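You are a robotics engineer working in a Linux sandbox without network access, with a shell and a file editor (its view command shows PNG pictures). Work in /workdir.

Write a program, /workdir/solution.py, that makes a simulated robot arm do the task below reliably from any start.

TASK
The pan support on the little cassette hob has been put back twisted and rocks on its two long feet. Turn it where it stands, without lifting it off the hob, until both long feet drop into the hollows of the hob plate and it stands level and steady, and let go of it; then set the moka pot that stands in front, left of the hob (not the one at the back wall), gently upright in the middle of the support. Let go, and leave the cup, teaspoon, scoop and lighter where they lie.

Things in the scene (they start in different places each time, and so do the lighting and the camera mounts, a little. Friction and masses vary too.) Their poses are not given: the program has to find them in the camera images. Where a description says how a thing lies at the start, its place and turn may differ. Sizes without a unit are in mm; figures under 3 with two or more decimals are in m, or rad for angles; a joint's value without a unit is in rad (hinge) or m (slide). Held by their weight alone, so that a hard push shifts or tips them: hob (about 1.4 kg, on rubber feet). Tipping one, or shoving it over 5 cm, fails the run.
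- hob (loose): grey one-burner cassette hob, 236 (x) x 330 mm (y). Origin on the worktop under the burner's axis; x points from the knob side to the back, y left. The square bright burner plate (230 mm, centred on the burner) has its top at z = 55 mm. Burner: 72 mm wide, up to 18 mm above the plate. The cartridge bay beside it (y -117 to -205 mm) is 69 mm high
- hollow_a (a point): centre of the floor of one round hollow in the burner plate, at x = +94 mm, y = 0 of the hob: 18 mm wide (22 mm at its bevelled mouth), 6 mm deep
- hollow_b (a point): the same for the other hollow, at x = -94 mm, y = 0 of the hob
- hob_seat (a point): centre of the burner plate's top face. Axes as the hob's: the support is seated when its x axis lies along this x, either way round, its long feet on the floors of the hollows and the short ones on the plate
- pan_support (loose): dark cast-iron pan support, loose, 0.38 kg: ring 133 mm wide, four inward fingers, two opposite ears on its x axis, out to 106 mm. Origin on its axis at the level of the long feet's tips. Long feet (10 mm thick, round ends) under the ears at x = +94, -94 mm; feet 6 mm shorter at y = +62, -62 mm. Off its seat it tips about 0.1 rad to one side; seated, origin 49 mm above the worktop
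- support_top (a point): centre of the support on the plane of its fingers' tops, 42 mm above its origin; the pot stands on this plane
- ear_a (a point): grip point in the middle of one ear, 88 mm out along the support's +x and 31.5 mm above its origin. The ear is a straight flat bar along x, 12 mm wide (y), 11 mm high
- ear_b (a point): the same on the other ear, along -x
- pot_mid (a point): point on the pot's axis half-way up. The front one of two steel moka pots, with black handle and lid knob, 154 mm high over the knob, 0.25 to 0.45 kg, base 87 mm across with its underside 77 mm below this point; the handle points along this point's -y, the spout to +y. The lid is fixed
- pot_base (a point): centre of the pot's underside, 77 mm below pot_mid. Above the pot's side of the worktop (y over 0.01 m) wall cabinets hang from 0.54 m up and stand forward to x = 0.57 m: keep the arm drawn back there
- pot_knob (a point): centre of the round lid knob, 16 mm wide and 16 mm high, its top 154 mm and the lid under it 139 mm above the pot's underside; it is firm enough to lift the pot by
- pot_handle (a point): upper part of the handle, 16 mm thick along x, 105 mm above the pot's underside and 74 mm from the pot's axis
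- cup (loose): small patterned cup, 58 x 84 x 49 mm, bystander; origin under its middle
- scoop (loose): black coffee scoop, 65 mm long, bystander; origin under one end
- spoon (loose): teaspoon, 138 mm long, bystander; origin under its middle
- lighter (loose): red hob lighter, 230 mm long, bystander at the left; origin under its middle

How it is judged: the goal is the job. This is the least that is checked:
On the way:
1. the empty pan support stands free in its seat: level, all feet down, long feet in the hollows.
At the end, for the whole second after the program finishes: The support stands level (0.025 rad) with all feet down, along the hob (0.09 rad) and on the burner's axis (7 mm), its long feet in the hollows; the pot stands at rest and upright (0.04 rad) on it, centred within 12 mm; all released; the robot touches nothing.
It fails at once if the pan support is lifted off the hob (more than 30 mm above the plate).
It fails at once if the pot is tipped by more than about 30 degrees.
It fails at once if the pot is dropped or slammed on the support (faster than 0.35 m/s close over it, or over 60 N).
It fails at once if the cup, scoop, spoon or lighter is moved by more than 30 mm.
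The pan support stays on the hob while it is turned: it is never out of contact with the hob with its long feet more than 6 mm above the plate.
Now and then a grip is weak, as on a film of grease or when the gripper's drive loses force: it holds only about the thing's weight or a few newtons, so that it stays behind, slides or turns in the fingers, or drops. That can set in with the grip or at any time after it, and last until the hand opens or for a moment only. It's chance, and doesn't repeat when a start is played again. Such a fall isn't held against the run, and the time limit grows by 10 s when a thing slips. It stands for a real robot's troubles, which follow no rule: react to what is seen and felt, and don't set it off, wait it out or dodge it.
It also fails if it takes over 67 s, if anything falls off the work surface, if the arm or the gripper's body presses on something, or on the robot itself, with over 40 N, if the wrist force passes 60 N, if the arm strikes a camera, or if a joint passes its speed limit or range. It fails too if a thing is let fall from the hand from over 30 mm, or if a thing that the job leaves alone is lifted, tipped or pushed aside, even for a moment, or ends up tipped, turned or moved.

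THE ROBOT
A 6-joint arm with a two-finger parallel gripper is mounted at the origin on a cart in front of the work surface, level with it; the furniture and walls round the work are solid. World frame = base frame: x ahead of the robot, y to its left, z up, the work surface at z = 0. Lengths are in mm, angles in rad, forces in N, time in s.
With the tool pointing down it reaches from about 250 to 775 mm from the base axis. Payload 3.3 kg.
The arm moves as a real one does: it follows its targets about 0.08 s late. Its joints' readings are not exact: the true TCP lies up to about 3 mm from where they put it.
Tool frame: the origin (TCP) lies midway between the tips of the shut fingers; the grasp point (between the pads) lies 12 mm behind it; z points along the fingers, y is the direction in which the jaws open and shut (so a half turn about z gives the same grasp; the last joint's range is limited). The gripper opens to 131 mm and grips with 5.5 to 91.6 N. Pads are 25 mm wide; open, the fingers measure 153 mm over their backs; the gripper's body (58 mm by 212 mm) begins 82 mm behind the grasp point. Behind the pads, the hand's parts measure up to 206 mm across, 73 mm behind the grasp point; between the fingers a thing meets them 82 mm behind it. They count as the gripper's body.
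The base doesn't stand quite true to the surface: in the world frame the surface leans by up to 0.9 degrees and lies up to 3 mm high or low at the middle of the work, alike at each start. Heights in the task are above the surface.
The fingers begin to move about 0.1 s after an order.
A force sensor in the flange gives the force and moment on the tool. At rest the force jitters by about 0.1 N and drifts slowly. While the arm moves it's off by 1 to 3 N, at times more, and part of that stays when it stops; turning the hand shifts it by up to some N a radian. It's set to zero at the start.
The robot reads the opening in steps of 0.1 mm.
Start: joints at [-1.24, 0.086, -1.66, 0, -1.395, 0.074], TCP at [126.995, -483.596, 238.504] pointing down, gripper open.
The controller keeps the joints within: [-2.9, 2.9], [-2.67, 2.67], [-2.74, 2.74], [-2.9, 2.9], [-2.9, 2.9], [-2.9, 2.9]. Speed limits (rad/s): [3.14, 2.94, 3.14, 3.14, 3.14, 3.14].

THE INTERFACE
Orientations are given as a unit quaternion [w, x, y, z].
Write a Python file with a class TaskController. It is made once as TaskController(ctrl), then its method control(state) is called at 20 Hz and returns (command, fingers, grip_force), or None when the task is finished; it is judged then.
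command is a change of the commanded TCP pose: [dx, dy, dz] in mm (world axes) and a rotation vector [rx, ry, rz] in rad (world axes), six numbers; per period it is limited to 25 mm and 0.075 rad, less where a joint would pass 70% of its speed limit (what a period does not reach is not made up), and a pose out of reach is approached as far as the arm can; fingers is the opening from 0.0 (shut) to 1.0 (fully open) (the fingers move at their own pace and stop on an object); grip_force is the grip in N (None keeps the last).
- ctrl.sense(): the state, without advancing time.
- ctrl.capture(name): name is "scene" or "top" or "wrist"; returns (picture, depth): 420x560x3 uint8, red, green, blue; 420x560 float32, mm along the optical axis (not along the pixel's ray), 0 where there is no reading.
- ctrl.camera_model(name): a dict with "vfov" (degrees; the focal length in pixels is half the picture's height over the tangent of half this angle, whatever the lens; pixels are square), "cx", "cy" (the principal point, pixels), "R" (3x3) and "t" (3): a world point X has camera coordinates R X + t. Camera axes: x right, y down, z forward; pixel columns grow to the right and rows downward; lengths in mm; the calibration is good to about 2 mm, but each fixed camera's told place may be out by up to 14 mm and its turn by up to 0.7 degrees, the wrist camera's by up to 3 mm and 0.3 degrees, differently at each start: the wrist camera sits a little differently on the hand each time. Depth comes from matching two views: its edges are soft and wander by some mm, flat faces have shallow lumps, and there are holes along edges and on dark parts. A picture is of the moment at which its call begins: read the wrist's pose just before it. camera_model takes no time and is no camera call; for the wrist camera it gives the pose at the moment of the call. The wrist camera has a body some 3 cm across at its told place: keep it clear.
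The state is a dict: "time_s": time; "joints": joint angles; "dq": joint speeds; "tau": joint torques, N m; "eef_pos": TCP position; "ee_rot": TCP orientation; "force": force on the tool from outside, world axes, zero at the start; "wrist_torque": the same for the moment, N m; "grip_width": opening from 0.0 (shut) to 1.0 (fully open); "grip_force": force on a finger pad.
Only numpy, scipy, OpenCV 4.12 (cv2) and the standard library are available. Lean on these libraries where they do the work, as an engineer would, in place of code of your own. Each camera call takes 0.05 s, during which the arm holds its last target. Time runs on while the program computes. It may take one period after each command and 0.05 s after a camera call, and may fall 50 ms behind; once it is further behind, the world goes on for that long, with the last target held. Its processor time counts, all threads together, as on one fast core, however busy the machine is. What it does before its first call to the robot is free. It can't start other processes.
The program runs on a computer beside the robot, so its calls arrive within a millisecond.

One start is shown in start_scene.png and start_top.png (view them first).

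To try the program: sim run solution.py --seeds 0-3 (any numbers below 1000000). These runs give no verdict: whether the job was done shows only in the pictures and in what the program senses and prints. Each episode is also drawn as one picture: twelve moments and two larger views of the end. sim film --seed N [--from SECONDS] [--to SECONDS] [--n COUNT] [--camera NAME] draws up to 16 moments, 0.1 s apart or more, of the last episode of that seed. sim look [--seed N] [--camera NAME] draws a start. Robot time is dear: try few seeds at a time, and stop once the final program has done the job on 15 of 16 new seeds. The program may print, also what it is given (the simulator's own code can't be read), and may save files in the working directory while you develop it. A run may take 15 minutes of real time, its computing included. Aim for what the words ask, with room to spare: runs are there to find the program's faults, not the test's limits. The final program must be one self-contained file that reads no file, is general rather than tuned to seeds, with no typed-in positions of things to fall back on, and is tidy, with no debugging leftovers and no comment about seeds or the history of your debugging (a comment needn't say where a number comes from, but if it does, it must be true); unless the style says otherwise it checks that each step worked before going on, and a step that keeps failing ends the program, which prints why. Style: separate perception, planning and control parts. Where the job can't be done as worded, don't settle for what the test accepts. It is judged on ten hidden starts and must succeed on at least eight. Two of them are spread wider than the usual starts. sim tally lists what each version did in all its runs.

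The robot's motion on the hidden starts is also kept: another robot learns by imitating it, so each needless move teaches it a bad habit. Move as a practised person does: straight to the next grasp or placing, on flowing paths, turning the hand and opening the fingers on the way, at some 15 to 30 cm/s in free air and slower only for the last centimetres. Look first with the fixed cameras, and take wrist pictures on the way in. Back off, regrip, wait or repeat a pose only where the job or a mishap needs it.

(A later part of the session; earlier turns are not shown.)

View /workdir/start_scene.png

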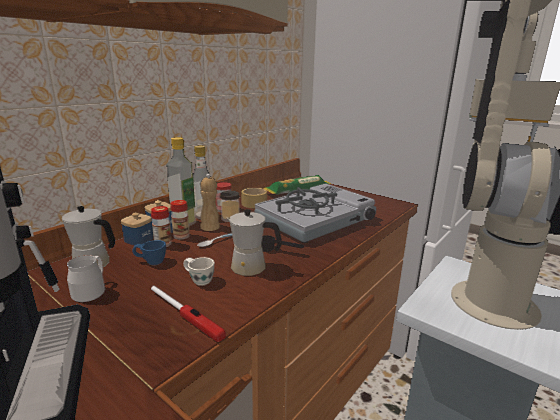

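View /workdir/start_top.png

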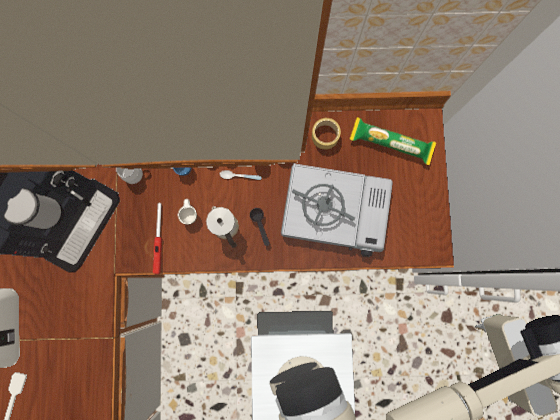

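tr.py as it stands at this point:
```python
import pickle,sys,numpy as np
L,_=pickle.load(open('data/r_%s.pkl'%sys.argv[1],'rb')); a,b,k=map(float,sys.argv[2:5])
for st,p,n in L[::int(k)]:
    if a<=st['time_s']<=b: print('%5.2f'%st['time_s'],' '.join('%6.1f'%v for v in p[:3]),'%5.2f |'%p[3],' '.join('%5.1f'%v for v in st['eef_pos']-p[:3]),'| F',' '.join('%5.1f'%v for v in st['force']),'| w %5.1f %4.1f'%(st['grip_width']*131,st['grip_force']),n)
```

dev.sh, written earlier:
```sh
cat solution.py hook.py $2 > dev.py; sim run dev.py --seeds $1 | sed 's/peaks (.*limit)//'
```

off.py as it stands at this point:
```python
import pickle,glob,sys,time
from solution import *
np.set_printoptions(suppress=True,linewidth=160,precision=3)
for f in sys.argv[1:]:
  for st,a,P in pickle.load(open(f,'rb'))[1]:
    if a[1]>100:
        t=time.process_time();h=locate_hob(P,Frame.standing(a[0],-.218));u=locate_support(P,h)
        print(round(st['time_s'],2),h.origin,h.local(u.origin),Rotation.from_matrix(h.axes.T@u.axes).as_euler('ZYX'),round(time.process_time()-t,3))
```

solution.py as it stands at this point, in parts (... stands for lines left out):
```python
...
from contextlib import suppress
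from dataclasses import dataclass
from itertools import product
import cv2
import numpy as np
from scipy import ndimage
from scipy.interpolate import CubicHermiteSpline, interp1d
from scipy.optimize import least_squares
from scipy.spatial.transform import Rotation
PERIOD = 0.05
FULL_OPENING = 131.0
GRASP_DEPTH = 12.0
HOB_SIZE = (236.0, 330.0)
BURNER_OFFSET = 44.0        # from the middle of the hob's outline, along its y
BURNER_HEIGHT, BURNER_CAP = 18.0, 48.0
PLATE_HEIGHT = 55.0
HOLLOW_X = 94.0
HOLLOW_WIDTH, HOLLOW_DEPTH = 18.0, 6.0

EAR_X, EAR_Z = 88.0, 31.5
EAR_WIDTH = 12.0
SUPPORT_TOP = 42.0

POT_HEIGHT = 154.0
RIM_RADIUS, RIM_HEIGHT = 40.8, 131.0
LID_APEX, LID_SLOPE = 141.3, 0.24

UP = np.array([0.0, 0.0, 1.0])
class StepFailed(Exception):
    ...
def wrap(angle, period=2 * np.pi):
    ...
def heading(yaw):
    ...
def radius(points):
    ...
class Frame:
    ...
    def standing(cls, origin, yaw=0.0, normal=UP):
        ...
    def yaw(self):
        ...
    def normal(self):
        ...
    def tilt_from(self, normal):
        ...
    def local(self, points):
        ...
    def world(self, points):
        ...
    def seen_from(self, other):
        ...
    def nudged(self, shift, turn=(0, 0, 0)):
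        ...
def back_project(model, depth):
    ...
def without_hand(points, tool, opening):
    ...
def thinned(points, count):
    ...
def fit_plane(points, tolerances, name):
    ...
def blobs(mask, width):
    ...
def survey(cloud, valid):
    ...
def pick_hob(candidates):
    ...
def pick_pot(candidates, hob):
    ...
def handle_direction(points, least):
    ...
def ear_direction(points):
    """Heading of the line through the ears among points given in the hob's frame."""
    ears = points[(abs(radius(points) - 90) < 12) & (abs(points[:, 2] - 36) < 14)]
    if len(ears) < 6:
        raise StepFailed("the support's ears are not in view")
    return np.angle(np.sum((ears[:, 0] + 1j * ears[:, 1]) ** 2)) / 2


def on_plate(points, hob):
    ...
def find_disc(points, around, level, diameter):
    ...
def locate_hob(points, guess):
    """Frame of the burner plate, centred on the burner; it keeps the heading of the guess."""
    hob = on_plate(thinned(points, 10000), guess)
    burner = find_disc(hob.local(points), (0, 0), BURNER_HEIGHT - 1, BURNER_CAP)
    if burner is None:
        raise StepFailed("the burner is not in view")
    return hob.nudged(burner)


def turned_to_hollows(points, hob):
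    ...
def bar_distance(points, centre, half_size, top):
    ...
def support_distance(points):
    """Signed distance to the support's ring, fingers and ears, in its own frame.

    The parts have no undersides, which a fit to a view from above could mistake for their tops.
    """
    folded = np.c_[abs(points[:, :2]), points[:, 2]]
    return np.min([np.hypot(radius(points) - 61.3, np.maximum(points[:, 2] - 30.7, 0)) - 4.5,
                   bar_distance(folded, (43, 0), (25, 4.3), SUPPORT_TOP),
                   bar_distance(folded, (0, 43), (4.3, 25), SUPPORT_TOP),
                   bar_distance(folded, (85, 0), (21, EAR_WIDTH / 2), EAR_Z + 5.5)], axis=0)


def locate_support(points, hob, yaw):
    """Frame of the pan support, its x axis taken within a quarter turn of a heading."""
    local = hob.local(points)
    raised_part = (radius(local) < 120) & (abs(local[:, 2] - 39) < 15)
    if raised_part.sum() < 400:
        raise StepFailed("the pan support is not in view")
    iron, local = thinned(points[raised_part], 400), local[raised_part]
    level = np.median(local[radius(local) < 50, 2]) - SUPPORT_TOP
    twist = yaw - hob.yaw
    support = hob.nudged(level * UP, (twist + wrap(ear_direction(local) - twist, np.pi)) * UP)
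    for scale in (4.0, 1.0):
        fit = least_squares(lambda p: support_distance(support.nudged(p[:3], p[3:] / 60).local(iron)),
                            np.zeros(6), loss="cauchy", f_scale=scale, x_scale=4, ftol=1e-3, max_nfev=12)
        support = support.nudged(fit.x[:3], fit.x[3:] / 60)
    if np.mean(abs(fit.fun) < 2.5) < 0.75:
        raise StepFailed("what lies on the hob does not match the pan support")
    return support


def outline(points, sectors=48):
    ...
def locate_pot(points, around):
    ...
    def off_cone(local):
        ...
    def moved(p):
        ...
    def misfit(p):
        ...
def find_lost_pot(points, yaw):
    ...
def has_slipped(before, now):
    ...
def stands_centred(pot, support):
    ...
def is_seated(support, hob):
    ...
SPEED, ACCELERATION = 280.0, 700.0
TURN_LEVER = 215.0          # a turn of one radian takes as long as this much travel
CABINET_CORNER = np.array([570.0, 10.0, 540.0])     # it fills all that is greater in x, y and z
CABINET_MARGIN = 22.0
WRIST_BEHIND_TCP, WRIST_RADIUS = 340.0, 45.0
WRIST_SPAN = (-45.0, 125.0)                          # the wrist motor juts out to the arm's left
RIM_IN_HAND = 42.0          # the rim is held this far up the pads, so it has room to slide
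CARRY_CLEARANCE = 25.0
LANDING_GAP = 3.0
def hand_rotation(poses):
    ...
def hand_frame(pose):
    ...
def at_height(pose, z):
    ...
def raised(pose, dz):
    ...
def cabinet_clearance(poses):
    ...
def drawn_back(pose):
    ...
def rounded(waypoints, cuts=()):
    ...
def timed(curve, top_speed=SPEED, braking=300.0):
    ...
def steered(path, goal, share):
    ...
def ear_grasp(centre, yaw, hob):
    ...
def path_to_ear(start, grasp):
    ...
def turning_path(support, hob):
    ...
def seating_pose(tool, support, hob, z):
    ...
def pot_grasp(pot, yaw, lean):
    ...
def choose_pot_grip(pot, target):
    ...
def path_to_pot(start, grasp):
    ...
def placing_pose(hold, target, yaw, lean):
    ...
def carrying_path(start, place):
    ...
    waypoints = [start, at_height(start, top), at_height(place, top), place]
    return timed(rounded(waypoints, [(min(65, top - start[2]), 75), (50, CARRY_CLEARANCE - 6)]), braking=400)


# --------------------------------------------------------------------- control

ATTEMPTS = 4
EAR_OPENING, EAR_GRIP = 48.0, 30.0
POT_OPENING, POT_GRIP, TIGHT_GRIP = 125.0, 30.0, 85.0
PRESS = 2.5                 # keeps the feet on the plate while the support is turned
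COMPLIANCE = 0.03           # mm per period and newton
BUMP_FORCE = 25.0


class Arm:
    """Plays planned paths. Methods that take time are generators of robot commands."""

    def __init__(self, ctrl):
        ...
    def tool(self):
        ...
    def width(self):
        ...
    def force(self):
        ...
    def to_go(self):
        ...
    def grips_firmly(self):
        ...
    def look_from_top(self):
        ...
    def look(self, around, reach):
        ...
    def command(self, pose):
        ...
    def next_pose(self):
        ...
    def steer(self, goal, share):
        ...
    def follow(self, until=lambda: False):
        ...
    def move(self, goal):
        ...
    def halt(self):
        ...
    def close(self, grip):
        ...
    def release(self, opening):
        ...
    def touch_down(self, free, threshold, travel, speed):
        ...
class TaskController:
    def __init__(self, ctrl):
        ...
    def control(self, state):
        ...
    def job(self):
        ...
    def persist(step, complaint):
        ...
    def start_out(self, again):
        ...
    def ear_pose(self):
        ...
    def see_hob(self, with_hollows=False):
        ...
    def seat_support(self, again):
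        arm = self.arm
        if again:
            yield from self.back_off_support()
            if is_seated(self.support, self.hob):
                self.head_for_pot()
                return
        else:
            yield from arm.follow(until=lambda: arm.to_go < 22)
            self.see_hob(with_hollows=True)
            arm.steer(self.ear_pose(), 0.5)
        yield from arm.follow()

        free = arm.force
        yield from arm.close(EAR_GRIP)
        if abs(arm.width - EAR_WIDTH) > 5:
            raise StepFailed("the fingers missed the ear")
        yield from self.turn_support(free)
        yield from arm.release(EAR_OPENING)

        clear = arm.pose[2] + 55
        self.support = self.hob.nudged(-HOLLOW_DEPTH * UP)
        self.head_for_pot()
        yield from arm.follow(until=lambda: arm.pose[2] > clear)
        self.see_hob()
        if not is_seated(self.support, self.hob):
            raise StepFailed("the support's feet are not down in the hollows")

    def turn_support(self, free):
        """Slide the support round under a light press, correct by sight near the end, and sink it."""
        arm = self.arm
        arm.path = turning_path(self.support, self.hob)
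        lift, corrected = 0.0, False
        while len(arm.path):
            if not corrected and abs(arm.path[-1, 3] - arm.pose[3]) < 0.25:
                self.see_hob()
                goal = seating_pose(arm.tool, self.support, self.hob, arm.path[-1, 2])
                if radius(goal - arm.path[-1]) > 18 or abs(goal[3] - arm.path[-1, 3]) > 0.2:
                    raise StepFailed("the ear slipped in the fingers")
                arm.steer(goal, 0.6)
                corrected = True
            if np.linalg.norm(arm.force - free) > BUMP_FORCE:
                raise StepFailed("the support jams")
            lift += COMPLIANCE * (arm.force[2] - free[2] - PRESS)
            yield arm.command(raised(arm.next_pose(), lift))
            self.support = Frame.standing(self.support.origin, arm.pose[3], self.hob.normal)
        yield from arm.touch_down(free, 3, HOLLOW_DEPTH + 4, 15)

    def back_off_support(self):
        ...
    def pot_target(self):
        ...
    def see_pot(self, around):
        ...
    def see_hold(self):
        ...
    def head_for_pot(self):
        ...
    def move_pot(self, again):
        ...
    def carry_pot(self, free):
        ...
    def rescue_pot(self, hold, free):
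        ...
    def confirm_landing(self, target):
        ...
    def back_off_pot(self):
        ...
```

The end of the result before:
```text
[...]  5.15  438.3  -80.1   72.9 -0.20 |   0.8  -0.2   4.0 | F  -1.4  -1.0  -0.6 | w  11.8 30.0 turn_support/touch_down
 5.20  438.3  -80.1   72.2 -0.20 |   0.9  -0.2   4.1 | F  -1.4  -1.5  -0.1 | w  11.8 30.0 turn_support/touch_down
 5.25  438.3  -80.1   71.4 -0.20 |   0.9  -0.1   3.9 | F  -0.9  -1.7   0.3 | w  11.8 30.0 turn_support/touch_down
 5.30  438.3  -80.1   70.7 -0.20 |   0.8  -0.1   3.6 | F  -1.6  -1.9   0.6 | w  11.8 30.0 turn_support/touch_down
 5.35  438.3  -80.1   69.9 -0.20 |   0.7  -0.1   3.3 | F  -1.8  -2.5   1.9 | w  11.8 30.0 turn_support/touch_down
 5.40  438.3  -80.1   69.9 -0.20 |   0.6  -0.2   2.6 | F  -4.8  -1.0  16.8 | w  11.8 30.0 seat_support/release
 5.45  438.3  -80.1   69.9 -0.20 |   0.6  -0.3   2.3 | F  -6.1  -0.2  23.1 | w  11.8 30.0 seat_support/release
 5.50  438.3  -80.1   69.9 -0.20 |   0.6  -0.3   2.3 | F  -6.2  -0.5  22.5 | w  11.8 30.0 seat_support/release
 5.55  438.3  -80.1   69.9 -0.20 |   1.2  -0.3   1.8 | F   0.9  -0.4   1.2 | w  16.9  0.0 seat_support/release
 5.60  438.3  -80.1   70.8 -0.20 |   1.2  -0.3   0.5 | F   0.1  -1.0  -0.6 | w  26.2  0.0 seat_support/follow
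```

```bash
cd /workdir; python3 - <<'E'
s=open('solution.py').read()
def rep(a,b):
    global s
    assert s.count(a)==1,a
    s=s.replace(a,b)
s=''.join(l for l in s.splitlines(True) if '#DEV' not in l)
rep("PRESS = 2.5 ","PRESS = 0.5 ")
rep("COMPLIANCE = 0.03           # mm per period and newton","COMPLIANCE = 0.04           # mm per period and newton\nMOST_LIFT = 2.5")
rep("48.0, 30.0","48.0, 45.0")
rep("lift += COMPLIANCE * (arm.force[2] - free[2] - PRESS)","lift = min(lift + COMPLIANCE * (arm.force[2] - free[2] - PRESS), MOST_LIFT)")
rep("arm.touch_down(free, 3, HOLLOW_DEPTH + 4, 15)","arm.touch_down(free, 4, HOLLOW_DEPTH + lift + 0.5, 16)")
open('solution.py','w').write(s)
E
cat > inj.py <<'E'
_T2=TaskController
class TaskController(_T2):
    n=0; done=False; on=False
    def control(s,st):
        r=super().control(st)
        if r is None: return r
        c,f,g=r; a=s.arm; name=s.log[-1][2]; w=a.width
        if s.on and f>0: s.on=False; s.done=True
        if not s.done and f==0:
            if s.id=='562_159' and 'carry' in name: s.on=True; s.w=82.
            if s.id=='558_181' and 'carry' in name and a.to_go<380 and not s.on: s.on=True; s.w=80.5
            if s.id=='528_174' and 'carry' in name and a.to_go<300 and not s.on: s.on=True; s.w=83; s.n=3
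            if s.id=='548_56' and 'turn_sup' in name: s.on=True; s.w=17
        if s.on:
            f=s.w/131; s.n-=1
            if s.n==0: s.on=False; s.done=True
        return c,f,g
E
sh dev.sh 0-3 inj.py
```

```text
seed 0: ran (16.0 s)
  : {'wrist_N': 9.01, 'joint_speed': 0.37}
  printed:
    id 558_181 pot [448. 322.   0.] 1.84
    2.40 hob [ 553.7 -178.    59.3] -0.257 sup [ 3.1  3.5 -0.1] [-1.066  0.001  0.092]
    4.65 hob [ 553.8 -179.3   59.5] -0.257 sup [ 0.3  4.1 -0.3] [-0.289 -0.     0.054]
    6.45 hob [ 554.2 -180.    59.5] -0.257 sup [ 0.2  0.8 -6.2] [ 0.017  0.    -0.001]
    10.05 hold [  0.9   1.3 -41.1] [0.013 0.012] w 80.2 g 30.0
    11.45 hold [  0.8   1.3 -41.1] [0.003 0.006] w 80.7 g 11.4
    The pot is slipping: going on to the support.
    11.75 hold [  0.8   1.4 -41. ] [0.002 0.011] w 80.8 g 9.6
    12.05 hold [  0.9   1.4 -41.1] [-0.002  0.009] w 80.8 g 9.6
    12.35 hold [  0.9   1.6 -40.9] [-0.005  0.008] w 80.8 g 9.6
    12.65 hold [  0.8   0.8 -41.1] [0.002 0.018] w 80.8 g 9.6
    final [ 0.3  2.3 40.9] 0.006
    Done: the support is seated and the pot stands on it.
    grip [-0.515 -0.515  0.26 ] cab 18
seed 1: ran (11.15 s)
  : {'wrist_N': 6.93, 'joint_speed': 0.49}
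  printed:
    id 548_56 pot [433. 170.   0.] -1.28
    2.45 hob [555.1 -73.4  58.9] 0.207 sup [-1.9 -0.3 -0.3] [ 1.377 -0.001 -0.093]
    5.15 hob [555.1 -73.   58.7] 0.207 sup [-14.2  18.7  -0.3] [-1.049 -0.041 -0.003]
    Attempt 1 failed: the ear slipped in the fingers.
    6.10 hob [555.3 -72.4  58.5] 0.192 sup [-13.1  18.5  -0.3] [-1.083 -0.095  0.   ]
    Attempt 2 failed: the fingers missed the ear.
    Attempt 3 failed: what lies on the hob does not match the pan support.
    Attempt 4 failed: what lies on the hob does not match the pan support.
    Stopped: the support would not seat.
    grip [nan nan nan] cab 33
seed 2: ran (16.6 s)
  : {'wrist_N': 9.71, 'joint_speed': 0.31}
  printed:
    id 562_159 pot [448. 260.   0.] 2.69
    1.90 hob [ 551.6 -161.6   58.2] -0.220 sup [ 1.5  1.9 -0.2] [ 0.595 -0.002 -0.094]
    3.80 hob [ 550.7 -162.3   58.4] -0.220 sup [-0.3 -2.1 -0.3] [ 0.275  0.001 -0.053]
    5.65 hob [ 550.2 -162.2   58.1] -0.220 sup [ 1.2  0.1 -6.1] [-0.011  0.001 -0.   ]
    8.85 hold [  0.4   0.4 -41.4] [0.01  0.015] w 81.5 g 1.5
    The pot is slipping: putting it back to regrip.
    9.05 hold [ -0.5   0.6 -36. ] [0.004 0.011] w 82.0 g 0.2
    11.05 hold [ -0.3   0.7 -41.3] [0.01  0.015] w 80.4 g 30.0
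    12.40 hold [ -0.3   0.8 -41.3] [-0.002  0.007] w 80.4 g 30.0
    13.15 hold [ -0.1   0.7 -41.4] [0.    0.003] w 80.4 g 30.0
    final [ 1.2  0.6 40.8] 0.005
    Done: the support is seated and the pot stands on it.
    grip [-0.195 -0.195  0.26 ] cab 26
seed 3: ran (13.2 s)
  : {'wrist_N': 11.8, 'joint_speed': 0.43}
  printed:
    id 528_174 pot [481. 199.   0.] -1.4
    1.90 hob [ 532.2 -158.3   59.9] 0.034 sup [-3.  -0.6 -0.3] [ 0.819 -0.002 -0.093]
    4.05 hob [ 530.8 -160.    59.9] 0.034 sup [-2.   1.8 -0.3] [ 0.316  0.002 -0.041]
    5.95 hob [ 531.4 -160.8   59.5] 0.034 sup [ 0.3  0.5 -6.1] [-0.02  -0.002  0.002]
    9.10 hold [  1.2   0.  -41.5] [0.021 0.024] w 80.2 g 30.0
    9.90 hold [ -0.4  -0.1 -35.7] [0.011 0.016] w 81.9 g 0.0
    The pot is slipping: going on to the support.
    Attempt 1 failed: no upright pot is in view.
    Attempt 2 failed: no upright pot is in view.
    Attempt 3 failed: no upright pot is in view.
    Attempt 4 failed: no upright pot is in view.
    Stopped: the pot could not be set on the support.
    grip [-0.612 -0.612  0.26 ] cab 50
seed 0 drawn, picture: /workdir/pics/film_39_0.png
seed 1 drawn, picture: /workdir/pics/film_39_1.png
seed 2 drawn, picture: /workdir/pics/film_39_2.png
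seed 3 drawn, picture: /workdir/pics/film_39_3.png
4 run
```

```bash
cd /workdir; sim film --seed 3 --from 9.7 --to 11.3 --n 12 --camera scene | tee o1; sim film --seed 1 --from 3.4 --to 8 --n 12 --camera wrist | tee o2; cp $(grep -o '/workdir.*png' o1) pics/a.png; cp $(grep -o '/workdir.*png' o2) pics/b.png
```

View /workdir/pics/a.png

View /workdir/pics/b.png

```text
picture: /workdir/pics/part_0_3.png
picture: /workdir/pics/part_1_1.png
```

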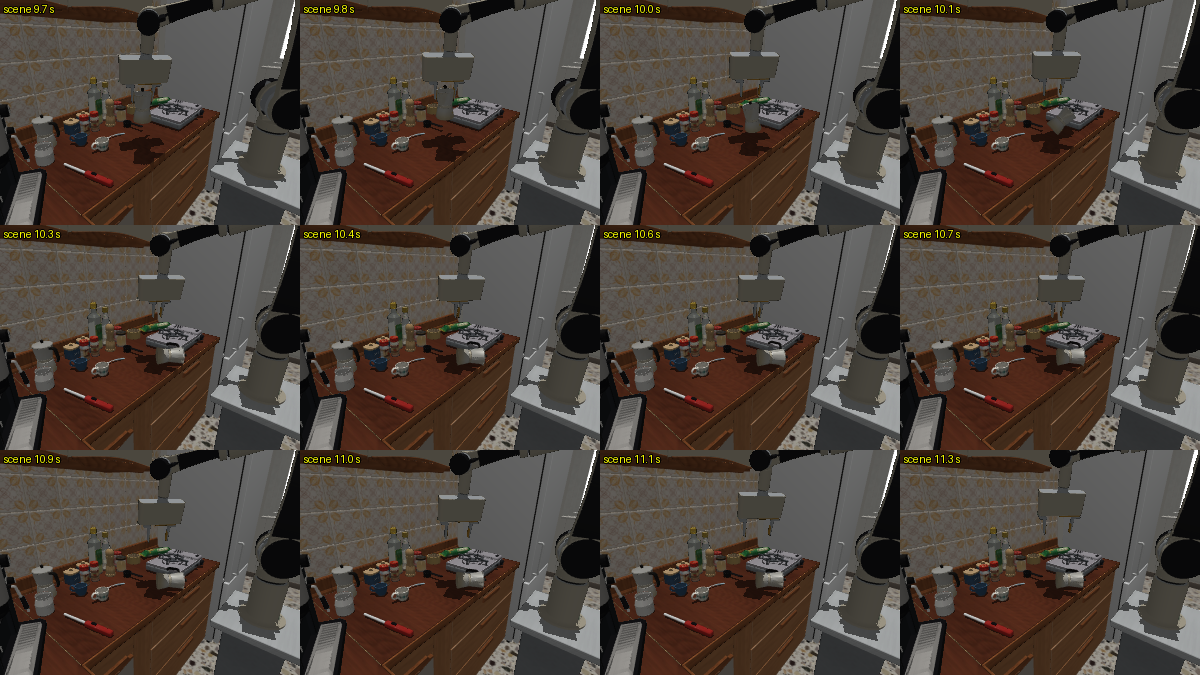

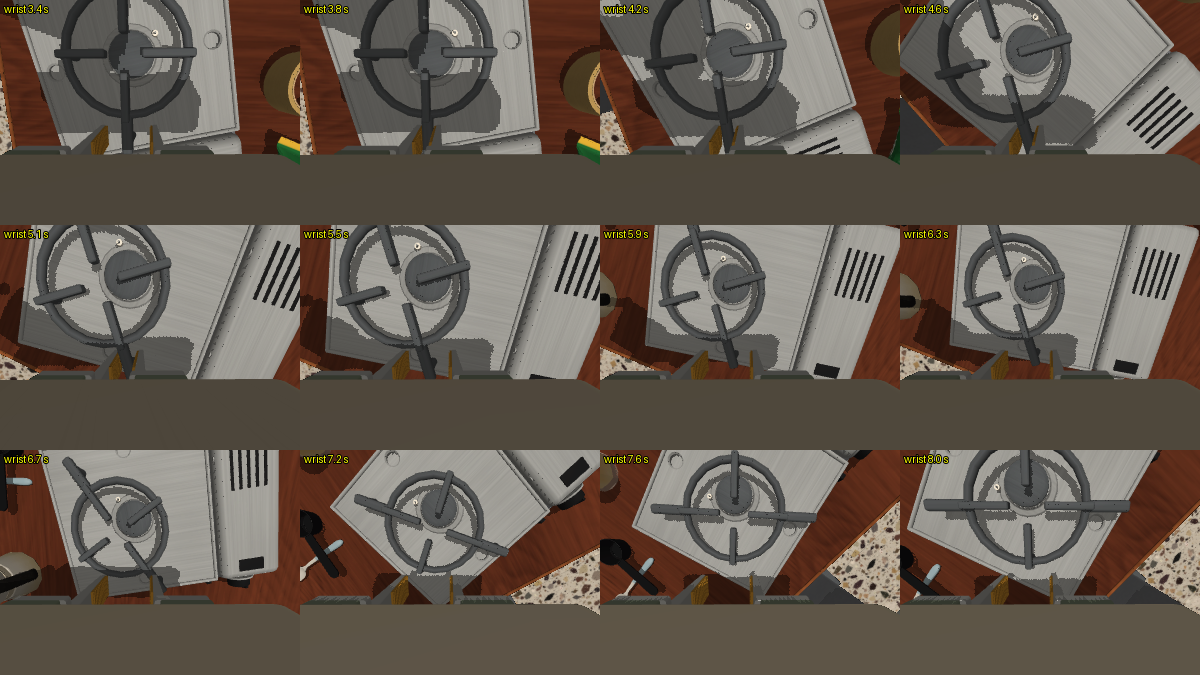

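```bash
cd /workdir; python3 - <<'E'
s=open('solution.py').read()
def rep(a,b):
    global s
    assert s.count(a)==1,a
    s=s.replace(a,b)
rep('''    raised_part = (radius(local) < 120) & (abs(local[:, 2] - 39) < 15)''','''    raised_part = (radius(local) < 135) & (abs(local[:, 2] - 39) < 15)''')
rep('''    iron, local = thinned(points[raised_part], 400), local[raised_part]
''','''    iron = thinned(points[raised_part], 400)
    centre = ring_centre(hob.local(iron))
    local = local[raised_part] - centre
''')
rep("hob.nudged(level * UP,","hob.nudged(centre + level * UP,")
rep('''def locate_support(''','''def ring_centre(points):
    """The place near the origin that has most of the points at the ring's radius."""
    places = np.mgrid[-42:43:4, -42:43:4, 0:1].reshape(3, -1).T
    votes = np.sum(abs(radius(points - places[:, None]) - RING_RADIUS) < 6, axis=1)
    return places[np.argmax(votes)]


def locate_support(''')
rep("radius(points) - 61.3","radius(points) - RING_RADIUS")
rep("SUPPORT_TOP = 42.0","RING_RADIUS = 61.3\nSUPPORT_TOP = 42.0")
rep("among points given in the hob's frame","among points given from the plate under the ring's centre")
rep('''    """Frame of the burner plate, centred on the burner; it keeps the heading of the guess."""''','''    """Frame of the burner plate, centred on the burner if that shows; it keeps the guess's heading."""''')
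rep('''    if burner is None:
        raise StepFailed("the burner is not in view")
    return hob.nudged(burner)''','''    return hob if burner is None else hob.nudged(burner)''')
rep('''            if np.linalg.norm(arm.force - free) > BUMP_FORCE:
                raise StepFailed("the support jams")''','''            if arm.width > EAR_WIDTH + 3:
                raise StepFailed("the ear twisted in the fingers")
            if np.linalg.norm(arm.force - free) > BUMP_FORCE:
                raise StepFailed("the support jams")''')
rep("if abs(arm.width - EAR_WIDTH) > 5:","if abs(arm.width - EAR_WIDTH) > 3:")
open('solution.py','w').write(s)
s=open('inj.py').read()
i=s.index("            if s.id=='562");j=s.index("        if s.on:\n")
s=s[:i]+'''            if s.id=='562_159' and 'carry' in name and a.pose[2]>140 and not s.on: s.on=True; s.w=83; s.n=3
            if s.id=='558_181' and 'carry' in name and a.to_go<380 and not s.on: s.on=True; s.w=81.4; s.n=4
            if s.id=='528_174' and 'carry' in name and a.to_go<8 and not s.on: s.on=True; s.w=84; s.n=3
            if s.id=='548_56' and 'turn_sup' in name: s.on=True; s.w=14.6
'''+s[j:]
open('inj.py','w').write(s)
E
sed -i 's/locate_support(P,h)/locate_support(P,h,0)/;s/-.218/.207/' off.py; OMP_NUM_THREADS=1 python3 off.py data/r_548_56.pkl && sh dev.sh 0-3 inj.py
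```

```text
2.45 [555.091 -73.404  58.95 ] [-1.909 -0.271 -0.289] [-1.764  0.001  0.093] 0.043
5.15 [555.065 -72.961  58.661] [-14.087  18.791  -0.26 ] [ 0.517  0.002 -0.041] 0.033
6.1 [555.31  -72.415  58.543] [-12.759  18.868  -0.309] [ 0.465 -0.001 -0.095] 0.035
9.65 [556.356 -71.993  57.949] [-12.216  17.895  -0.37 ] [ 0.469 -0.    -0.094] 0.032
9.8 [556.208 -72.114  57.947] [-12.012  18.16   -0.363] [ 0.466 -0.    -0.095] 0.031
seed 0: ran (15.7 s)
  : {'wrist_N': 7.55, 'joint_speed': 0.37}
  printed:
    id 558_181 pot [448. 322.   0.] 1.84
    2.40 hob [ 553.7 -178.    59.3] -0.257 sup [ 3.1  3.4 -0.1] [-1.065  0.001  0.092]
    4.65 hob [ 553.6 -180.1   59.5] -0.257 sup [-0.9 -0.7 -0.3] [-0.339  0.002  0.014]
    6.35 hob [ 554.2 -180.1   59.5] -0.257 sup [-1.2  1.6 -6.1] [ 0.028 -0.001 -0.001]
    9.95 hold [  0.3   1.2 -41.4] [0.013 0.013] w 80.2 g 30.0
    11.00 hold [  0.5   1.3 -41.2] [0.    0.008] w 81.0 g 2.8
    The pot is slipping: going on to the support.
    11.30 hold [ -3.8   1.1 -22.5] [-0.072  0.137] w 80.2 g 85.0
    11.60 hold [ -4.    0.7 -22.6] [-0.036  0.121] w 80.2 g 85.0
    11.90 hold [ -3.8   1.2 -22.5] [-0.028  0.111] w 80.2 g 85.0
    12.20 hold [ -3.6   1.6 -22.6] [-0.026  0.109] w 80.2 g 85.0
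    12.50 hold [ -4.1   0.6 -22.4] [-0.034  0.125] w 80.2 g 85.0
    final [-1.3  1.3 40.7] 0.004
    Done: the support is seated and the pot stands on it.
    grip [-0.515 -0.515  0.26 ] cab 14
seed 1: ran (14.65 s)
  : {'wrist_N': 7.41, 'joint_speed': 0.5}
  printed:
    id 548_56 pot [433. 170.   0.] -1.28
    2.45 hob [555.1 -73.4  58.9] 0.207 sup [-1.9 -0.3 -0.3] [ 1.377 -0.001 -0.093]
    5.15 hob [554.6 -72.5  58.7] 0.207 sup [-9.  11.  -0.2] [ 0.423  0.003 -0.036]
    6.95 hob [555.1 -72.1  58.5] 0.207 sup [-0.1 -1.  -6.2] [-0.026 -0.002  0.001]
    9.75 hold [  0.8  -2.6 -41.5] [0.025 0.028] w 80.2 g 30.0
    10.45 hold [  0.6  -2.4 -41.5] [0.013 0.019] w 80.2 g 30.0
    11.20 hold [  0.8  -2.4 -41.4] [0.018 0.021] w 80.2 g 30.0
    final [ 1.5  1.3 40.9] 0.003
    Done: the support is seated and the pot stands on it.
    grip [-0.492 -0.492  0.26 ] cab 32
seed 2: ran (19.0 s)
  : {'wrist_N': 9.67, 'joint_speed': 0.31}
  printed:
    id 562_159 pot [448. 260.   0.] 2.69
    1.90 hob [ 551.6 -161.6   58.2] -0.220 sup [ 1.5  1.9 -0.2] [ 0.596 -0.002 -0.094]
    3.80 hob [ 550.9 -162.4   58.4] -0.220 sup [-0.4 -2.2 -0.3] [ 0.276  0.001 -0.052]
    5.65 hob [ 550.4 -161.9   58.1] -0.220 sup [ 1.4 -0.1 -6.2] [-0.013 -0.002  0.   ]
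    9.00 hold [  0.2   0.6 -41.5] [0.014 0.024] w 80.4 g 30.0
    9.25 hold [ -0.5   0.6 -38.5] [0.023 0.022] w 82.0 g 0.0
    The pot is slipping: putting it back to regrip.
    Attempt 1 failed: the pot's lid is not in view.
    final [-243.1  390.7  -51. ] 0.011
    13.35 hold [  1.7   0.7 -41.4] [0.007 0.027] w 81.2 g 30.0
    14.80 hold [  1.6   0.5 -41.5] [-0.007  0.024] w 81.2 g 30.0
    15.55 hold [  1.7   0.6 -41.5] [-0.005  0.024] w 81.2 g 30.0
    final [ 2.8 -0.9 40.9] 0.002
    Done: the support is seated and the pot stands on it.
    grip [-0.195 -0.195  0.26 ] cab 30
seed 3: ran (20.75 s)
  : {'wrist_N': 30.72, 'joint_speed': 0.49}
  printed:
    id 528_174 pot [481. 199.   0.] -1.4
    1.90 hob [ 532.2 -158.3   59.9] 0.034 sup [-3.  -0.6 -0.3] [ 0.819 -0.002 -0.093]
    4.05 hob [ 531.1 -160.    59.9] 0.034 sup [-2.3  1.8 -0.3] [ 0.31   0.003 -0.042]
    5.95 hob [ 531.  -160.3   59.5] 0.034 sup [ 1.1 -0.2 -6.1] [-0.016 -0.002  0.002]
    9.10 hold [  1.2  -0.2 -41.4] [0.023 0.017] w 80.2 g 30.0
    10.25 hold [  1.1  -0.  -41.3] [0.005 0.012] w 80.2 g 30.0
    11.00 hold [  1.2  -0.1 -41.5] [0.013 0.015] w 80.2 g 30.0
    Attempt 1 failed: the hand met something on its way.
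    final [-2.6 10.9 41.2] 0.005
    17.05 hold [  0.9   0.1 -42. ] [0.015 0.008] w 80.2 g 30.0
    17.10 hold [  0.8   0.3 -41.9] [0.007 0.006] w 80.2 g 30.0
    17.15 hold [  0.9  -0.  -41.9] [0.003 0.005] w 80.2 g 30.0
    final [ 0.6 -0.8 41.9] 0.008
    Done: the support is seated and the pot stands on it.
    grip [0.974 0.974 0.1  ] cab 31
seed 0 drawn, picture: /workdir/pics/film_43_0.png
seed 1 drawn, picture: /workdir/pics/film_43_1.png
seed 2 drawn, picture: /workdir/pics/film_43_2.png
seed 3 drawn, picture: /workdir/pics/film_43_3.png
4 run
```

```bash
cd /workdir; python3 tr.py 528_174 10.9 13.2 1; sed -n '/^# -* control/,$p' solution.py
```

```text
10.90  539.1 -150.3  210.7 -0.61 |  -5.2  18.7   5.7 | F  -1.2  -1.0  -3.0 | w  80.2 30.0 carry_pot/follow
10.95  540.0 -156.5  208.2 -0.61 |  -4.7  16.0   7.4 | F  -0.3  -0.1  -3.1 | w  80.2 30.0 carry_pot/follow
11.00  540.6 -161.2  205.0 -0.61 |  -4.2  12.8   9.1 | F   0.5  -0.9  -2.8 | w  80.2 30.0 carry_pot/follow
11.10  541.0 -164.1  201.3 -0.61 |  -3.0   6.0   8.9 | F  -0.5  -0.1  -2.8 | w  80.2 30.0 carry_pot/follow
11.15  541.2 -165.4  197.2 -0.61 |  -2.4   4.9  10.8 | F  -1.0   0.0  -3.0 | w  80.2 30.0 carry_pot/follow
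11.20  541.2 -165.5  193.8 -0.61 |  -0.6   2.2  11.8 | F  -0.7   0.8  -0.6 | w  82.5  0.0 carry_pot/follow
11.25  541.2 -165.5  191.4 -0.61 |   1.4   0.1  11.7 | F   0.4   2.2   0.5 | w  83.5  0.1 carry_pot/follow
11.30  541.2 -165.5  190.0 -0.61 |   2.4  -0.7   9.8 | F  -0.1  -1.0  -0.6 | w  83.8  0.0 carry_pot/follow
11.35  541.2 -165.5  191.4 -0.61 |   2.4  -0.7   4.9 | F  -2.6   1.7  27.2 | w  80.2 30.0 carry_pot/follow
11.40  541.2 -165.5  193.8 -0.61 |   3.4  -1.1   2.3 | F  -6.1   0.3  29.9 | w  80.0 29.9 carry_pot/follow
11.45  541.2 -165.4  197.2 -0.61 |   3.4  -1.2  -1.1 | F  -7.0   0.7  30.4 | w  80.0 30.0 carry_pot/follow
11.50  541.0 -164.1  201.3 -0.61 |   3.6  -2.4  -5.1 | F  -5.6   0.2  22.7 | w  80.0 30.0 carry_pot/follow
11.55  540.6 -161.2  205.0 -0.61 |   3.3  -5.2  -8.4 | F   1.2   2.0   4.8 | w  80.0 30.0 carry_pot/follow
11.60  540.0 -156.5  208.2 -0.61 |   1.9  -9.3 -11.0 | F  -0.3  -1.3  -4.0 | w  80.0 30.1 carry_pot/follow
11.65  540.0 -156.5  208.2 -0.61 |  -0.4  -7.6  -9.4 | F  -0.5  -2.2  -4.4 | w  80.0 30.1 back_off_pot/halt
11.70  540.0 -156.5  208.2 -0.61 |  -1.5  -4.0  -6.5 | F  -1.5   0.8  -2.9 | w  80.0 30.1 back_off_pot/halt
11.75  540.0 -156.5  208.2 -0.61 |  -1.1  -1.4  -3.5 | F  -0.5   1.1  -3.0 | w  80.0 30.1 back_off_pot/halt
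11.80  540.0 -156.5  207.0 -0.61 |  -0.3  -0.4  -0.3 | F  -0.9   0.6  -2.9 | w  80.0 30.1 back_off_pot/touch_down
11.85  540.0 -156.5  205.7 -0.61 |  -0.0  -0.1   1.7 | F  -0.5   0.0  -2.8 | w  80.0 30.1 back_off_pot/touch_down
11.90  540.0 -156.5  204.5 -0.61 |  -0.0  -0.0   2.9 | F  -0.5  -0.1  -3.1 | w  80.0 30.1 back_off_pot/touch_down
11.95  540.0 -156.5  203.2 -0.61 |  -0.0  -0.2   4.2 | F  -0.2   0.1  -3.4 | w  80.0 30.1 back_off_pot/touch_down
12.00  540.0 -156.5  202.0 -0.61 |   0.0  -0.4   5.5 | F  -0.8   0.2  -3.1 | w  80.0 30.1 back_off_pot/touch_down
12.05  540.0 -156.5  200.7 -0.61 |   0.6  -0.5   6.7 | F  -0.8  -0.3  -3.0 | w  80.0 30.1 back_off_pot/touch_down
12.10  540.0 -156.5  199.5 -0.61 |   1.1  -0.5   7.2 | F  -0.6  -0.3  -2.2 | w  80.0 30.1 back_off_pot/touch_down
12.15  540.0 -156.5  198.2 -0.61 |   1.0  -0.5   7.1 | F  -0.6  -0.1  -2.5 | w  80.0 30.1 back_off_pot/touch_down
12.20  540.0 -156.5  197.0 -0.61 |   0.7  -0.4   6.4 | F  -1.2  -0.1  -2.7 | w  80.0 30.1 back_off_pot/touch_down
12.25  540.0 -156.5  195.7 -0.61 |   0.4  -0.3   5.6 | F  -0.7  -0.0  -2.3 | w  80.0 30.1 back_off_pot/touch_down
12.30  540.0 -156.5  194.5 -0.61 |   0.2  -0.2   4.9 | F  -1.2   0.1  -2.5 | w  80.0 30.1 back_off_pot/touch_down
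12.35  540.0 -156.5  193.2 -0.61 |   0.1  -0.2   4.4 | F  -0.5   0.2  -2.9 | w  80.0 30.1 back_off_pot/touch_down
12.40  540.0 -156.5  196.5 -0.61 |   0.3  -0.3   0.0 | F  -3.8   1.2  14.3 | w  80.0 30.0 back_off_pot/touch_down
12.45  540.0 -156.5  196.5 -0.61 |   1.0  -0.8   0.0 | F  -3.3   1.6  12.9 | w  80.0 30.0 back_off_pot/release
12.50  540.0 -156.5  196.5 -0.61 |   1.0  -0.7   0.0 | F  -3.9   1.7  12.1 | w  80.0 30.0 back_off_pot/release
12.55  540.0 -156.5  196.5 -0.61 |   1.0  -0.7   0.0 | F  -4.1   1.5  12.0 | w  80.0 30.0 back_off_pot/release
12.60  540.0 -156.5  196.5 -0.61 |   0.9  -0.7  -0.1 | F   0.0   0.0   1.4 | w  85.2  0.0 back_off_pot/release
12.65  540.0 -156.5  197.3 -0.61 |   0.9  -0.7  -0.9 | F  -0.3  -0.1   0.6 | w  94.5  0.0 move/follow
12.70  540.0 -156.5  199.8 -0.61 |   0.9  -0.7  -3.5 | F  -0.4   0.0   0.2 | w 105.4  0.0 move/follow
12.75  540.0 -156.5  204.0 -0.61 |   0.2  -0.7  -7.9 | F  -0.1  -0.4  -0.2 | w 116.5  0.0 move/follow
12.80  540.0 -156.5  209.9 -0.61 |  -1.2  -0.6 -13.6 | F  -0.9   0.1  -1.1 | w 122.1  0.0 move/follow
12.85  540.0 -156.5  217.5 -0.61 |  -2.1  -0.6 -19.3 | F  -1.0  -0.3  -2.7 | w 123.9  0.0 move/follow
12.90  540.0 -156.5  225.8 -0.61 |  -2.3  -0.5 -22.9 | F   0.2   0.6  -2.8 | w 124.7  0.0 move/follow
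12.95  540.0 -156.5  233.3 -0.61 |  -1.8  -0.4 -23.0 | F   0.6   0.8  -1.6 | w 124.8  0.0 move/follow
13.00  540.0 -156.5  240.2 -0.61 |  -1.0  -0.5 -20.8 | F  -0.6   0.4  -0.9 | w 124.9  0.0 move/follow
13.05  540.0 -156.5  246.3 -0.61 |  -0.3  -0.7 -17.7 | F  -0.2  -0.1  -0.1 | w 124.9  0.0 move/follow
13.10  540.0 -156.5  251.7 -0.61 |   0.3  -0.8 -14.9 | F  -0.7  -0.3  -0.0 | w 124.9  0.0 move/follow
13.15  540.0 -156.5  256.4 -0.61 |   0.4  -0.8 -12.7 | F   0.3  -0.2  -0.5 | w 124.9  0.0 move/follow
13.20  540.0 -156.5  260.4 -0.61 |   0.4  -0.7 -10.7 | F  -1.0   0.4  -0.3 | w 124.9  0.0 move/follow
# --------------------------------------------------------------------- control

ATTEMPTS = 4
EAR_OPENING, EAR_GRIP = 48.0, 45.0
POT_OPENING, POT_GRIP, TIGHT_GRIP = 125.0, 30.0, 85.0
PRESS = 0.5                 # keeps the feet on the plate while the support is turned
COMPLIANCE = 0.04           # mm per period and newton
MOST_LIFT = 2.5
BUMP_FORCE = 25.0


class Arm:
    """Plays planned paths. Methods that take time are generators of robot commands."""

    def __init__(self, ctrl):
        self.ctrl = ctrl
        self.state = ctrl.sense()
        self.commanded = self.tool
        self.pose = np.r_[self.tool.origin, self.tool.yaw, 0]
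        self.path = np.empty((0, 5))
        self.opening, self.grip = FULL_OPENING, EAR_GRIP

    @property
    def tool(self):
        rotation = Rotation.from_quat(np.roll(self.state["ee_rot"], -1))
        return Frame(np.array(self.state["eef_pos"]), rotation.as_matrix())

    @property
    def width(self):
        return self.state["grip_width"] * FULL_OPENING

    @property
    def force(self):
        return np.array(self.state["force"])

    @property
    def to_go(self):
        """Level distance to the end of the path."""
        return radius(self.path[-1] - self.pose) if len(self.path) else 0.0

    @property
    def grips_firmly(self):
        return self.state["grip_force"] > self.grip / 2

    def look_from_top(self):
        model = self.ctrl.camera_model("top")
        depth = self.ctrl.capture("top")[1]
        return back_project(model, depth), depth > 0

    def look(self, around, reach):
        """Points the wrist camera sees near a place; the state is left at the picture's moment."""
        self.state = self.ctrl.sense()
        model = self.ctrl.camera_model("wrist")
        depth = self.ctrl.capture("wrist")[1]
        cloud = back_project(model, depth)
        near = (depth > 0) & (abs(cloud[..., 0] - around[0]) < reach) & (abs(cloud[..., 1] - around[1]) < reach)
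        return without_hand(cloud[near], self.tool, self.width)

    def command(self, pose):
        """The robot command that moves the target to a pose."""
        previous, self.commanded, self.pose = self.commanded, hand_frame(pose), pose
        turn = Rotation.from_matrix(self.commanded.axes @ previous.axes.T).as_rotvec()
        return np.r_[self.commanded.origin - previous.origin, turn], self.opening / FULL_OPENING, self.grip

    def next_pose(self):
        pose, self.path = self.path[0], self.path[1:]
        return pose

    def steer(self, goal, share):
        if len(self.path) < 4:
            self.path = timed(rounded([self.pose, goal]))
        else:
            self.path = steered(self.path, goal, share)

    def follow(self, until=lambda: False):
        """Go on along the path; on meeting something, give way and fail."""
        free, passed = self.force, [self.pose]
        while len(self.path) and not until():
            yield self.command(self.next_pose())
            passed.append(self.pose)
            if np.linalg.norm(self.force - free) > BUMP_FORCE:
                for pose in passed[-2:-8:-1]:
                    yield self.command(pose)
                raise StepFailed("the hand met something on its way")

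    def move(self, goal):
        self.path = timed(rounded([self.pose, goal]))
        yield from self.follow()

    def halt(self):
        """Drop the path and let the arm catch up with its target."""
        self.path = self.path[:0]
        for _ in range(3):
            yield self.command(self.pose)

    def close(self, grip):
        """Shut the fingers until they stop."""
        self.opening, self.grip = 0.0, grip
        widths = []
        while len(widths) < 50 and (len(widths) < 5 or widths[-3] - widths[-1] > 0.3):
            yield self.command(self.pose)
            widths.append(self.width)

    def release(self, opening):
        """Open the fingers until they are clear of what they held."""
        self.opening = opening
        clear = min(self.width + 12, opening - 2)
        for _ in range(40):
            if self.width >= clear:
                return
            yield self.command(self.pose)
        raise StepFailed("the fingers do not open")

    def touch_down(self, free, threshold, travel, speed):
        """Sink until the upward force exceeds its free value by threshold; tells whether it did."""
        for _ in range(int(travel / (speed * PERIOD))):
            if self.force[2] - free[2] > threshold:
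                yield self.command(at_height(self.pose, max(self.pose[2], self.tool.origin[2])))
                return True
            yield self.command(raised(self.pose, -speed * PERIOD))
        return False


class TaskController:
    def __init__(self, ctrl):
        self.arm = Arm(ctrl)
        self.hob = self.support = self.pot = None
        self.pick_yaw = self.place_yaw = self.lean = None
        self.commands = self.job()

    def control(self, state):
        self.arm.state = state
        try:
            return next(self.commands, None)
        except StepFailed as reason:
            print(f"Stopped: {reason}.")
            return None

    def job(self):
        yield from self.persist(self.start_out, "the work could not be made out")
        yield from self.persist(self.seat_support, "the support would not seat")
        yield from self.persist(self.move_pot, "the pot could not be set on the support")
        print("Done: the support is seated and the pot stands on it.")

    @staticmethod
    def persist(step, complaint):
        for attempt in range(ATTEMPTS):
            try:
                return (yield from step(again=attempt > 0))
            except StepFailed as reason:
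                print(f"Attempt {attempt + 1} failed: {reason}.")
        raise StepFailed(complaint)

    def start_out(self, again):
        arm = self.arm
        if again:
            yield from arm.halt()
        self.hob, self.support, self.pot = survey(*arm.look_from_top())
        arm.path = path_to_ear(arm.pose, self.ear_pose())
        arm.opening = EAR_OPENING

    # The pan support

    def ear_pose(self):
        return ear_grasp(self.support.origin, self.support.yaw, self.hob)

    def see_hob(self, with_hollows=False):
        points = self.arm.look(self.hob.origin, 135)
        self.hob = locate_hob(points, self.hob)
        if with_hollows:
            self.hob = turned_to_hollows(points, self.hob)
        self.support = locate_support(points, self.hob, self.support.yaw)

    def seat_support(self, again):
        arm = self.arm
        if again:
            yield from self.back_off_support()
            if is_seated(self.support, self.hob):
                self.head_for_pot()
                return
        else:
            yield from arm.follow(until=lambda: arm.to_go < 22)
            self.see_hob(with_hollows=True)
            arm.steer(self.ear_pose(), 0.5)
        yield from arm.follow()

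        free = arm.force
        yield from arm.close(EAR_GRIP)
        if abs(arm.width - EAR_WIDTH) > 3:
            raise StepFailed("the fingers missed the ear")
        yield from self.turn_support(free)
        yield from arm.release(EAR_OPENING)

        clear = arm.pose[2] + 55
        self.support = self.hob.nudged(-HOLLOW_DEPTH * UP)
        self.head_for_pot()
        yield from arm.follow(until=lambda: arm.pose[2] > clear)
        self.see_hob()
        if not is_seated(self.support, self.hob):
            raise StepFailed("the support's feet are not down in the hollows")

    def turn_support(self, free):
        """Slide the support round under a light press, correct by sight near the end, and sink it."""
        arm = self.arm
        arm.path = turning_path(self.support, self.hob)
        lift, corrected = 0.0, False
        while len(arm.path):
            if not corrected and abs(arm.path[-1, 3] - arm.pose[3]) < 0.25:
                self.see_hob()
                goal = seating_pose(arm.tool, self.support, self.hob, arm.path[-1, 2])
                if radius(goal - arm.path[-1]) > 18 or abs(goal[3] - arm.path[-1, 3]) > 0.2:
                    raise StepFailed("the ear slipped in the fingers")
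                arm.steer(goal, 0.6)
                corrected = True
            if arm.width > EAR_WIDTH + 3:
                raise StepFailed("the ear twisted in the fingers")
            if np.linalg.norm(arm.force - free) > BUMP_FORCE:
                raise StepFailed("the support jams")
            lift = min(lift + COMPLIANCE * (arm.force[2] - free[2] - PRESS), MOST_LIFT)
            yield arm.command(raised(arm.next_pose(), lift))
            self.support = Frame.standing(self.support.origin, arm.pose[3], self.hob.normal)
        yield from arm.touch_down(free, 4, HOLLOW_DEPTH + lift + 0.5, 16)

    def back_off_support(self):
        """Let go, look at the support from just above, and plan the way back to its ear."""
        arm = self.arm
        yield from arm.release(EAR_OPENING)
        yield from arm.move(drawn_back(at_height(arm.pose, self.hob.origin[2] + 70)))
        self.see_hob(with_hollows=True)
        grasp = self.ear_pose()
        arm.path = timed(rounded([arm.pose, at_height(grasp, arm.pose[2]), grasp], [(30, 15)]))

    # The pot

    def pot_target(self):
        return self.support.world(SUPPORT_TOP * UP)

    def see_pot(self, around):
        return locate_pot(self.arm.look(around, 85), around)

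    def see_hold(self):
        """The pot's frame in the tool's."""
        hold = self.see_pot(self.arm.tool.origin).seen_from(self.arm.tool)
        if hold.world(RIM_HEIGHT * UP)[2] > 0 or self.arm.width < 2 * RIM_RADIUS - 12:
            raise StepFailed("the pot slipped out of the fingers")
        return hold

    def head_for_pot(self):
        self.pick_yaw, self.place_yaw, self.lean = choose_pot_grip(self.pot, self.pot_target())
        self.arm.path = path_to_pot(self.arm.pose, pot_grasp(self.pot, self.pick_yaw, self.lean))

    def move_pot(self, again):
        arm = self.arm
        if again:
            yield from self.back_off_pot()
            if stands_centred(self.pot, self.support):
                return
            self.head_for_pot()
        else:
            arm.opening = POT_OPENING
            yield from arm.follow(until=lambda: arm.to_go < 30)
            rim = self.see_pot(self.pot.origin).world(RIM_HEIGHT * UP)
            self.pot = Frame.standing(rim - RIM_HEIGHT * self.hob.normal, self.pot.yaw, self.hob.normal)
            arm.steer(pot_grasp(self.pot, self.pick_yaw, self.lean), 0.42)

        for _ in range(ATTEMPTS):
            yield from arm.follow()
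            free = arm.force
            yield from arm.close(POT_GRIP)
            if abs(arm.width - 2 * RIM_RADIUS) > 8:
                raise StepFailed("the fingers missed the pot's rim")
            delivered = yield from self.carry_pot(free)
            if not (yield from arm.touch_down(free, 1, 14, 10)):
                self.confirm_landing(self.pot_target() if delivered else self.pot.origin)
            yield from arm.release(POT_OPENING)
            if delivered:
                break
            seen = self.see_pot(self.pot.origin)
            self.pot = Frame.standing(seen.origin, self.pot.yaw, seen.normal)
            arm.path = timed(rounded([arm.pose, pot_grasp(self.pot, self.pick_yaw, self.lean)]))
        else:
            raise StepFailed("the pot keeps slipping")

        yield from arm.move(raised(arm.pose, 85))
        if not stands_centred(self.see_pot(self.pot_target()), self.support):
            raise StepFailed("the pot does not stand in the middle of the support")

    def carry_pot(self, free):
        """Carry the pot, watching the grip. Tells whether it got over the support or was put back."""
        arm = self.arm
        hold, aloft = self.pot.seen_from(arm.tool), arm.pose[2] + 26
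        arm.path = carrying_path(arm.pose, placing_pose(hold, self.pot_target(), self.place_yaw, self.lean))
        for due in (lambda: arm.pose[2] > aloft, lambda: arm.to_go < 185, lambda: arm.to_go < 12):
            yield from arm.follow(until=lambda: due() or not arm.grips_firmly)
            now = self.see_hold()
            if has_slipped(hold, now) or not arm.grips_firmly:
                return (yield from self.rescue_pot(now, free))
        yield from arm.follow(until=lambda: arm.force[2] > free[2] + 4)
        return True

    def rescue_pot(self, hold, free):
        """Grip harder and bring the slipping pot down where it stood or, if well under way, on the support."""
        arm = self.arm
        arm.grip = TIGHT_GRIP
        onward = radius(arm.pose[:3] - self.pot.origin) > 45 or self.pot.origin[2] > PLATE_HEIGHT / 2
        print(f"The pot is slipping: {'going on to the support' if onward else 'putting it back to regrip'}.")
        if onward:
            target, yaw = self.pot_target(), self.place_yaw
        else:
            target, yaw = self.pot.origin, self.pick_yaw
            yield from arm.halt()
            hold = self.see_hold()
            place = placing_pose(hold, target, yaw, self.lean)
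            arm.path = timed(rounded([arm.pose, at_height(place, arm.pose[2]), place], [(45, 45)]))
        while len(arm.path) and arm.force[2] < free[2] + 4:
            arm.steer(placing_pose(hold, target, yaw, self.lean), min(1, 5 / len(arm.path)))
            left = len(arm.path) - 5
            yield from arm.follow(until=lambda: 4 <= len(arm.path) <= left or arm.force[2] > free[2] + 4)
            if len(arm.path) and arm.force[2] < free[2] + 4:
                hold = self.see_hold()
        return onward

    def confirm_landing(self, target):
        """A weak grip passes on too little force to feel the landing, so judge it by sight."""
        if self.see_pot(target).origin[2] > target[2] + 4:
            raise StepFailed("the pot did not come down")

    def back_off_pot(self):
        """Let go, rise clear of the pot wherever it stands now, and find it again."""
        arm = self.arm
        yield from arm.halt()
        if arm.opening == 0 and abs(arm.width - 2 * RIM_RADIUS) < 8:
            yield from arm.touch_down(arm.force, 5, max(arm.pose[2] - RIM_HEIGHT + RIM_IN_HAND, 0), 25)
        yield from arm.release(POT_OPENING)
        yield from arm.move(at_height(arm.pose, self.pot_target()[2] + POT_HEIGHT + 20))
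        self.pot = find_lost_pot(arm.look(arm.pose, 130), self.pot.yaw + arm.pose[3] - self.pick_yaw)
```

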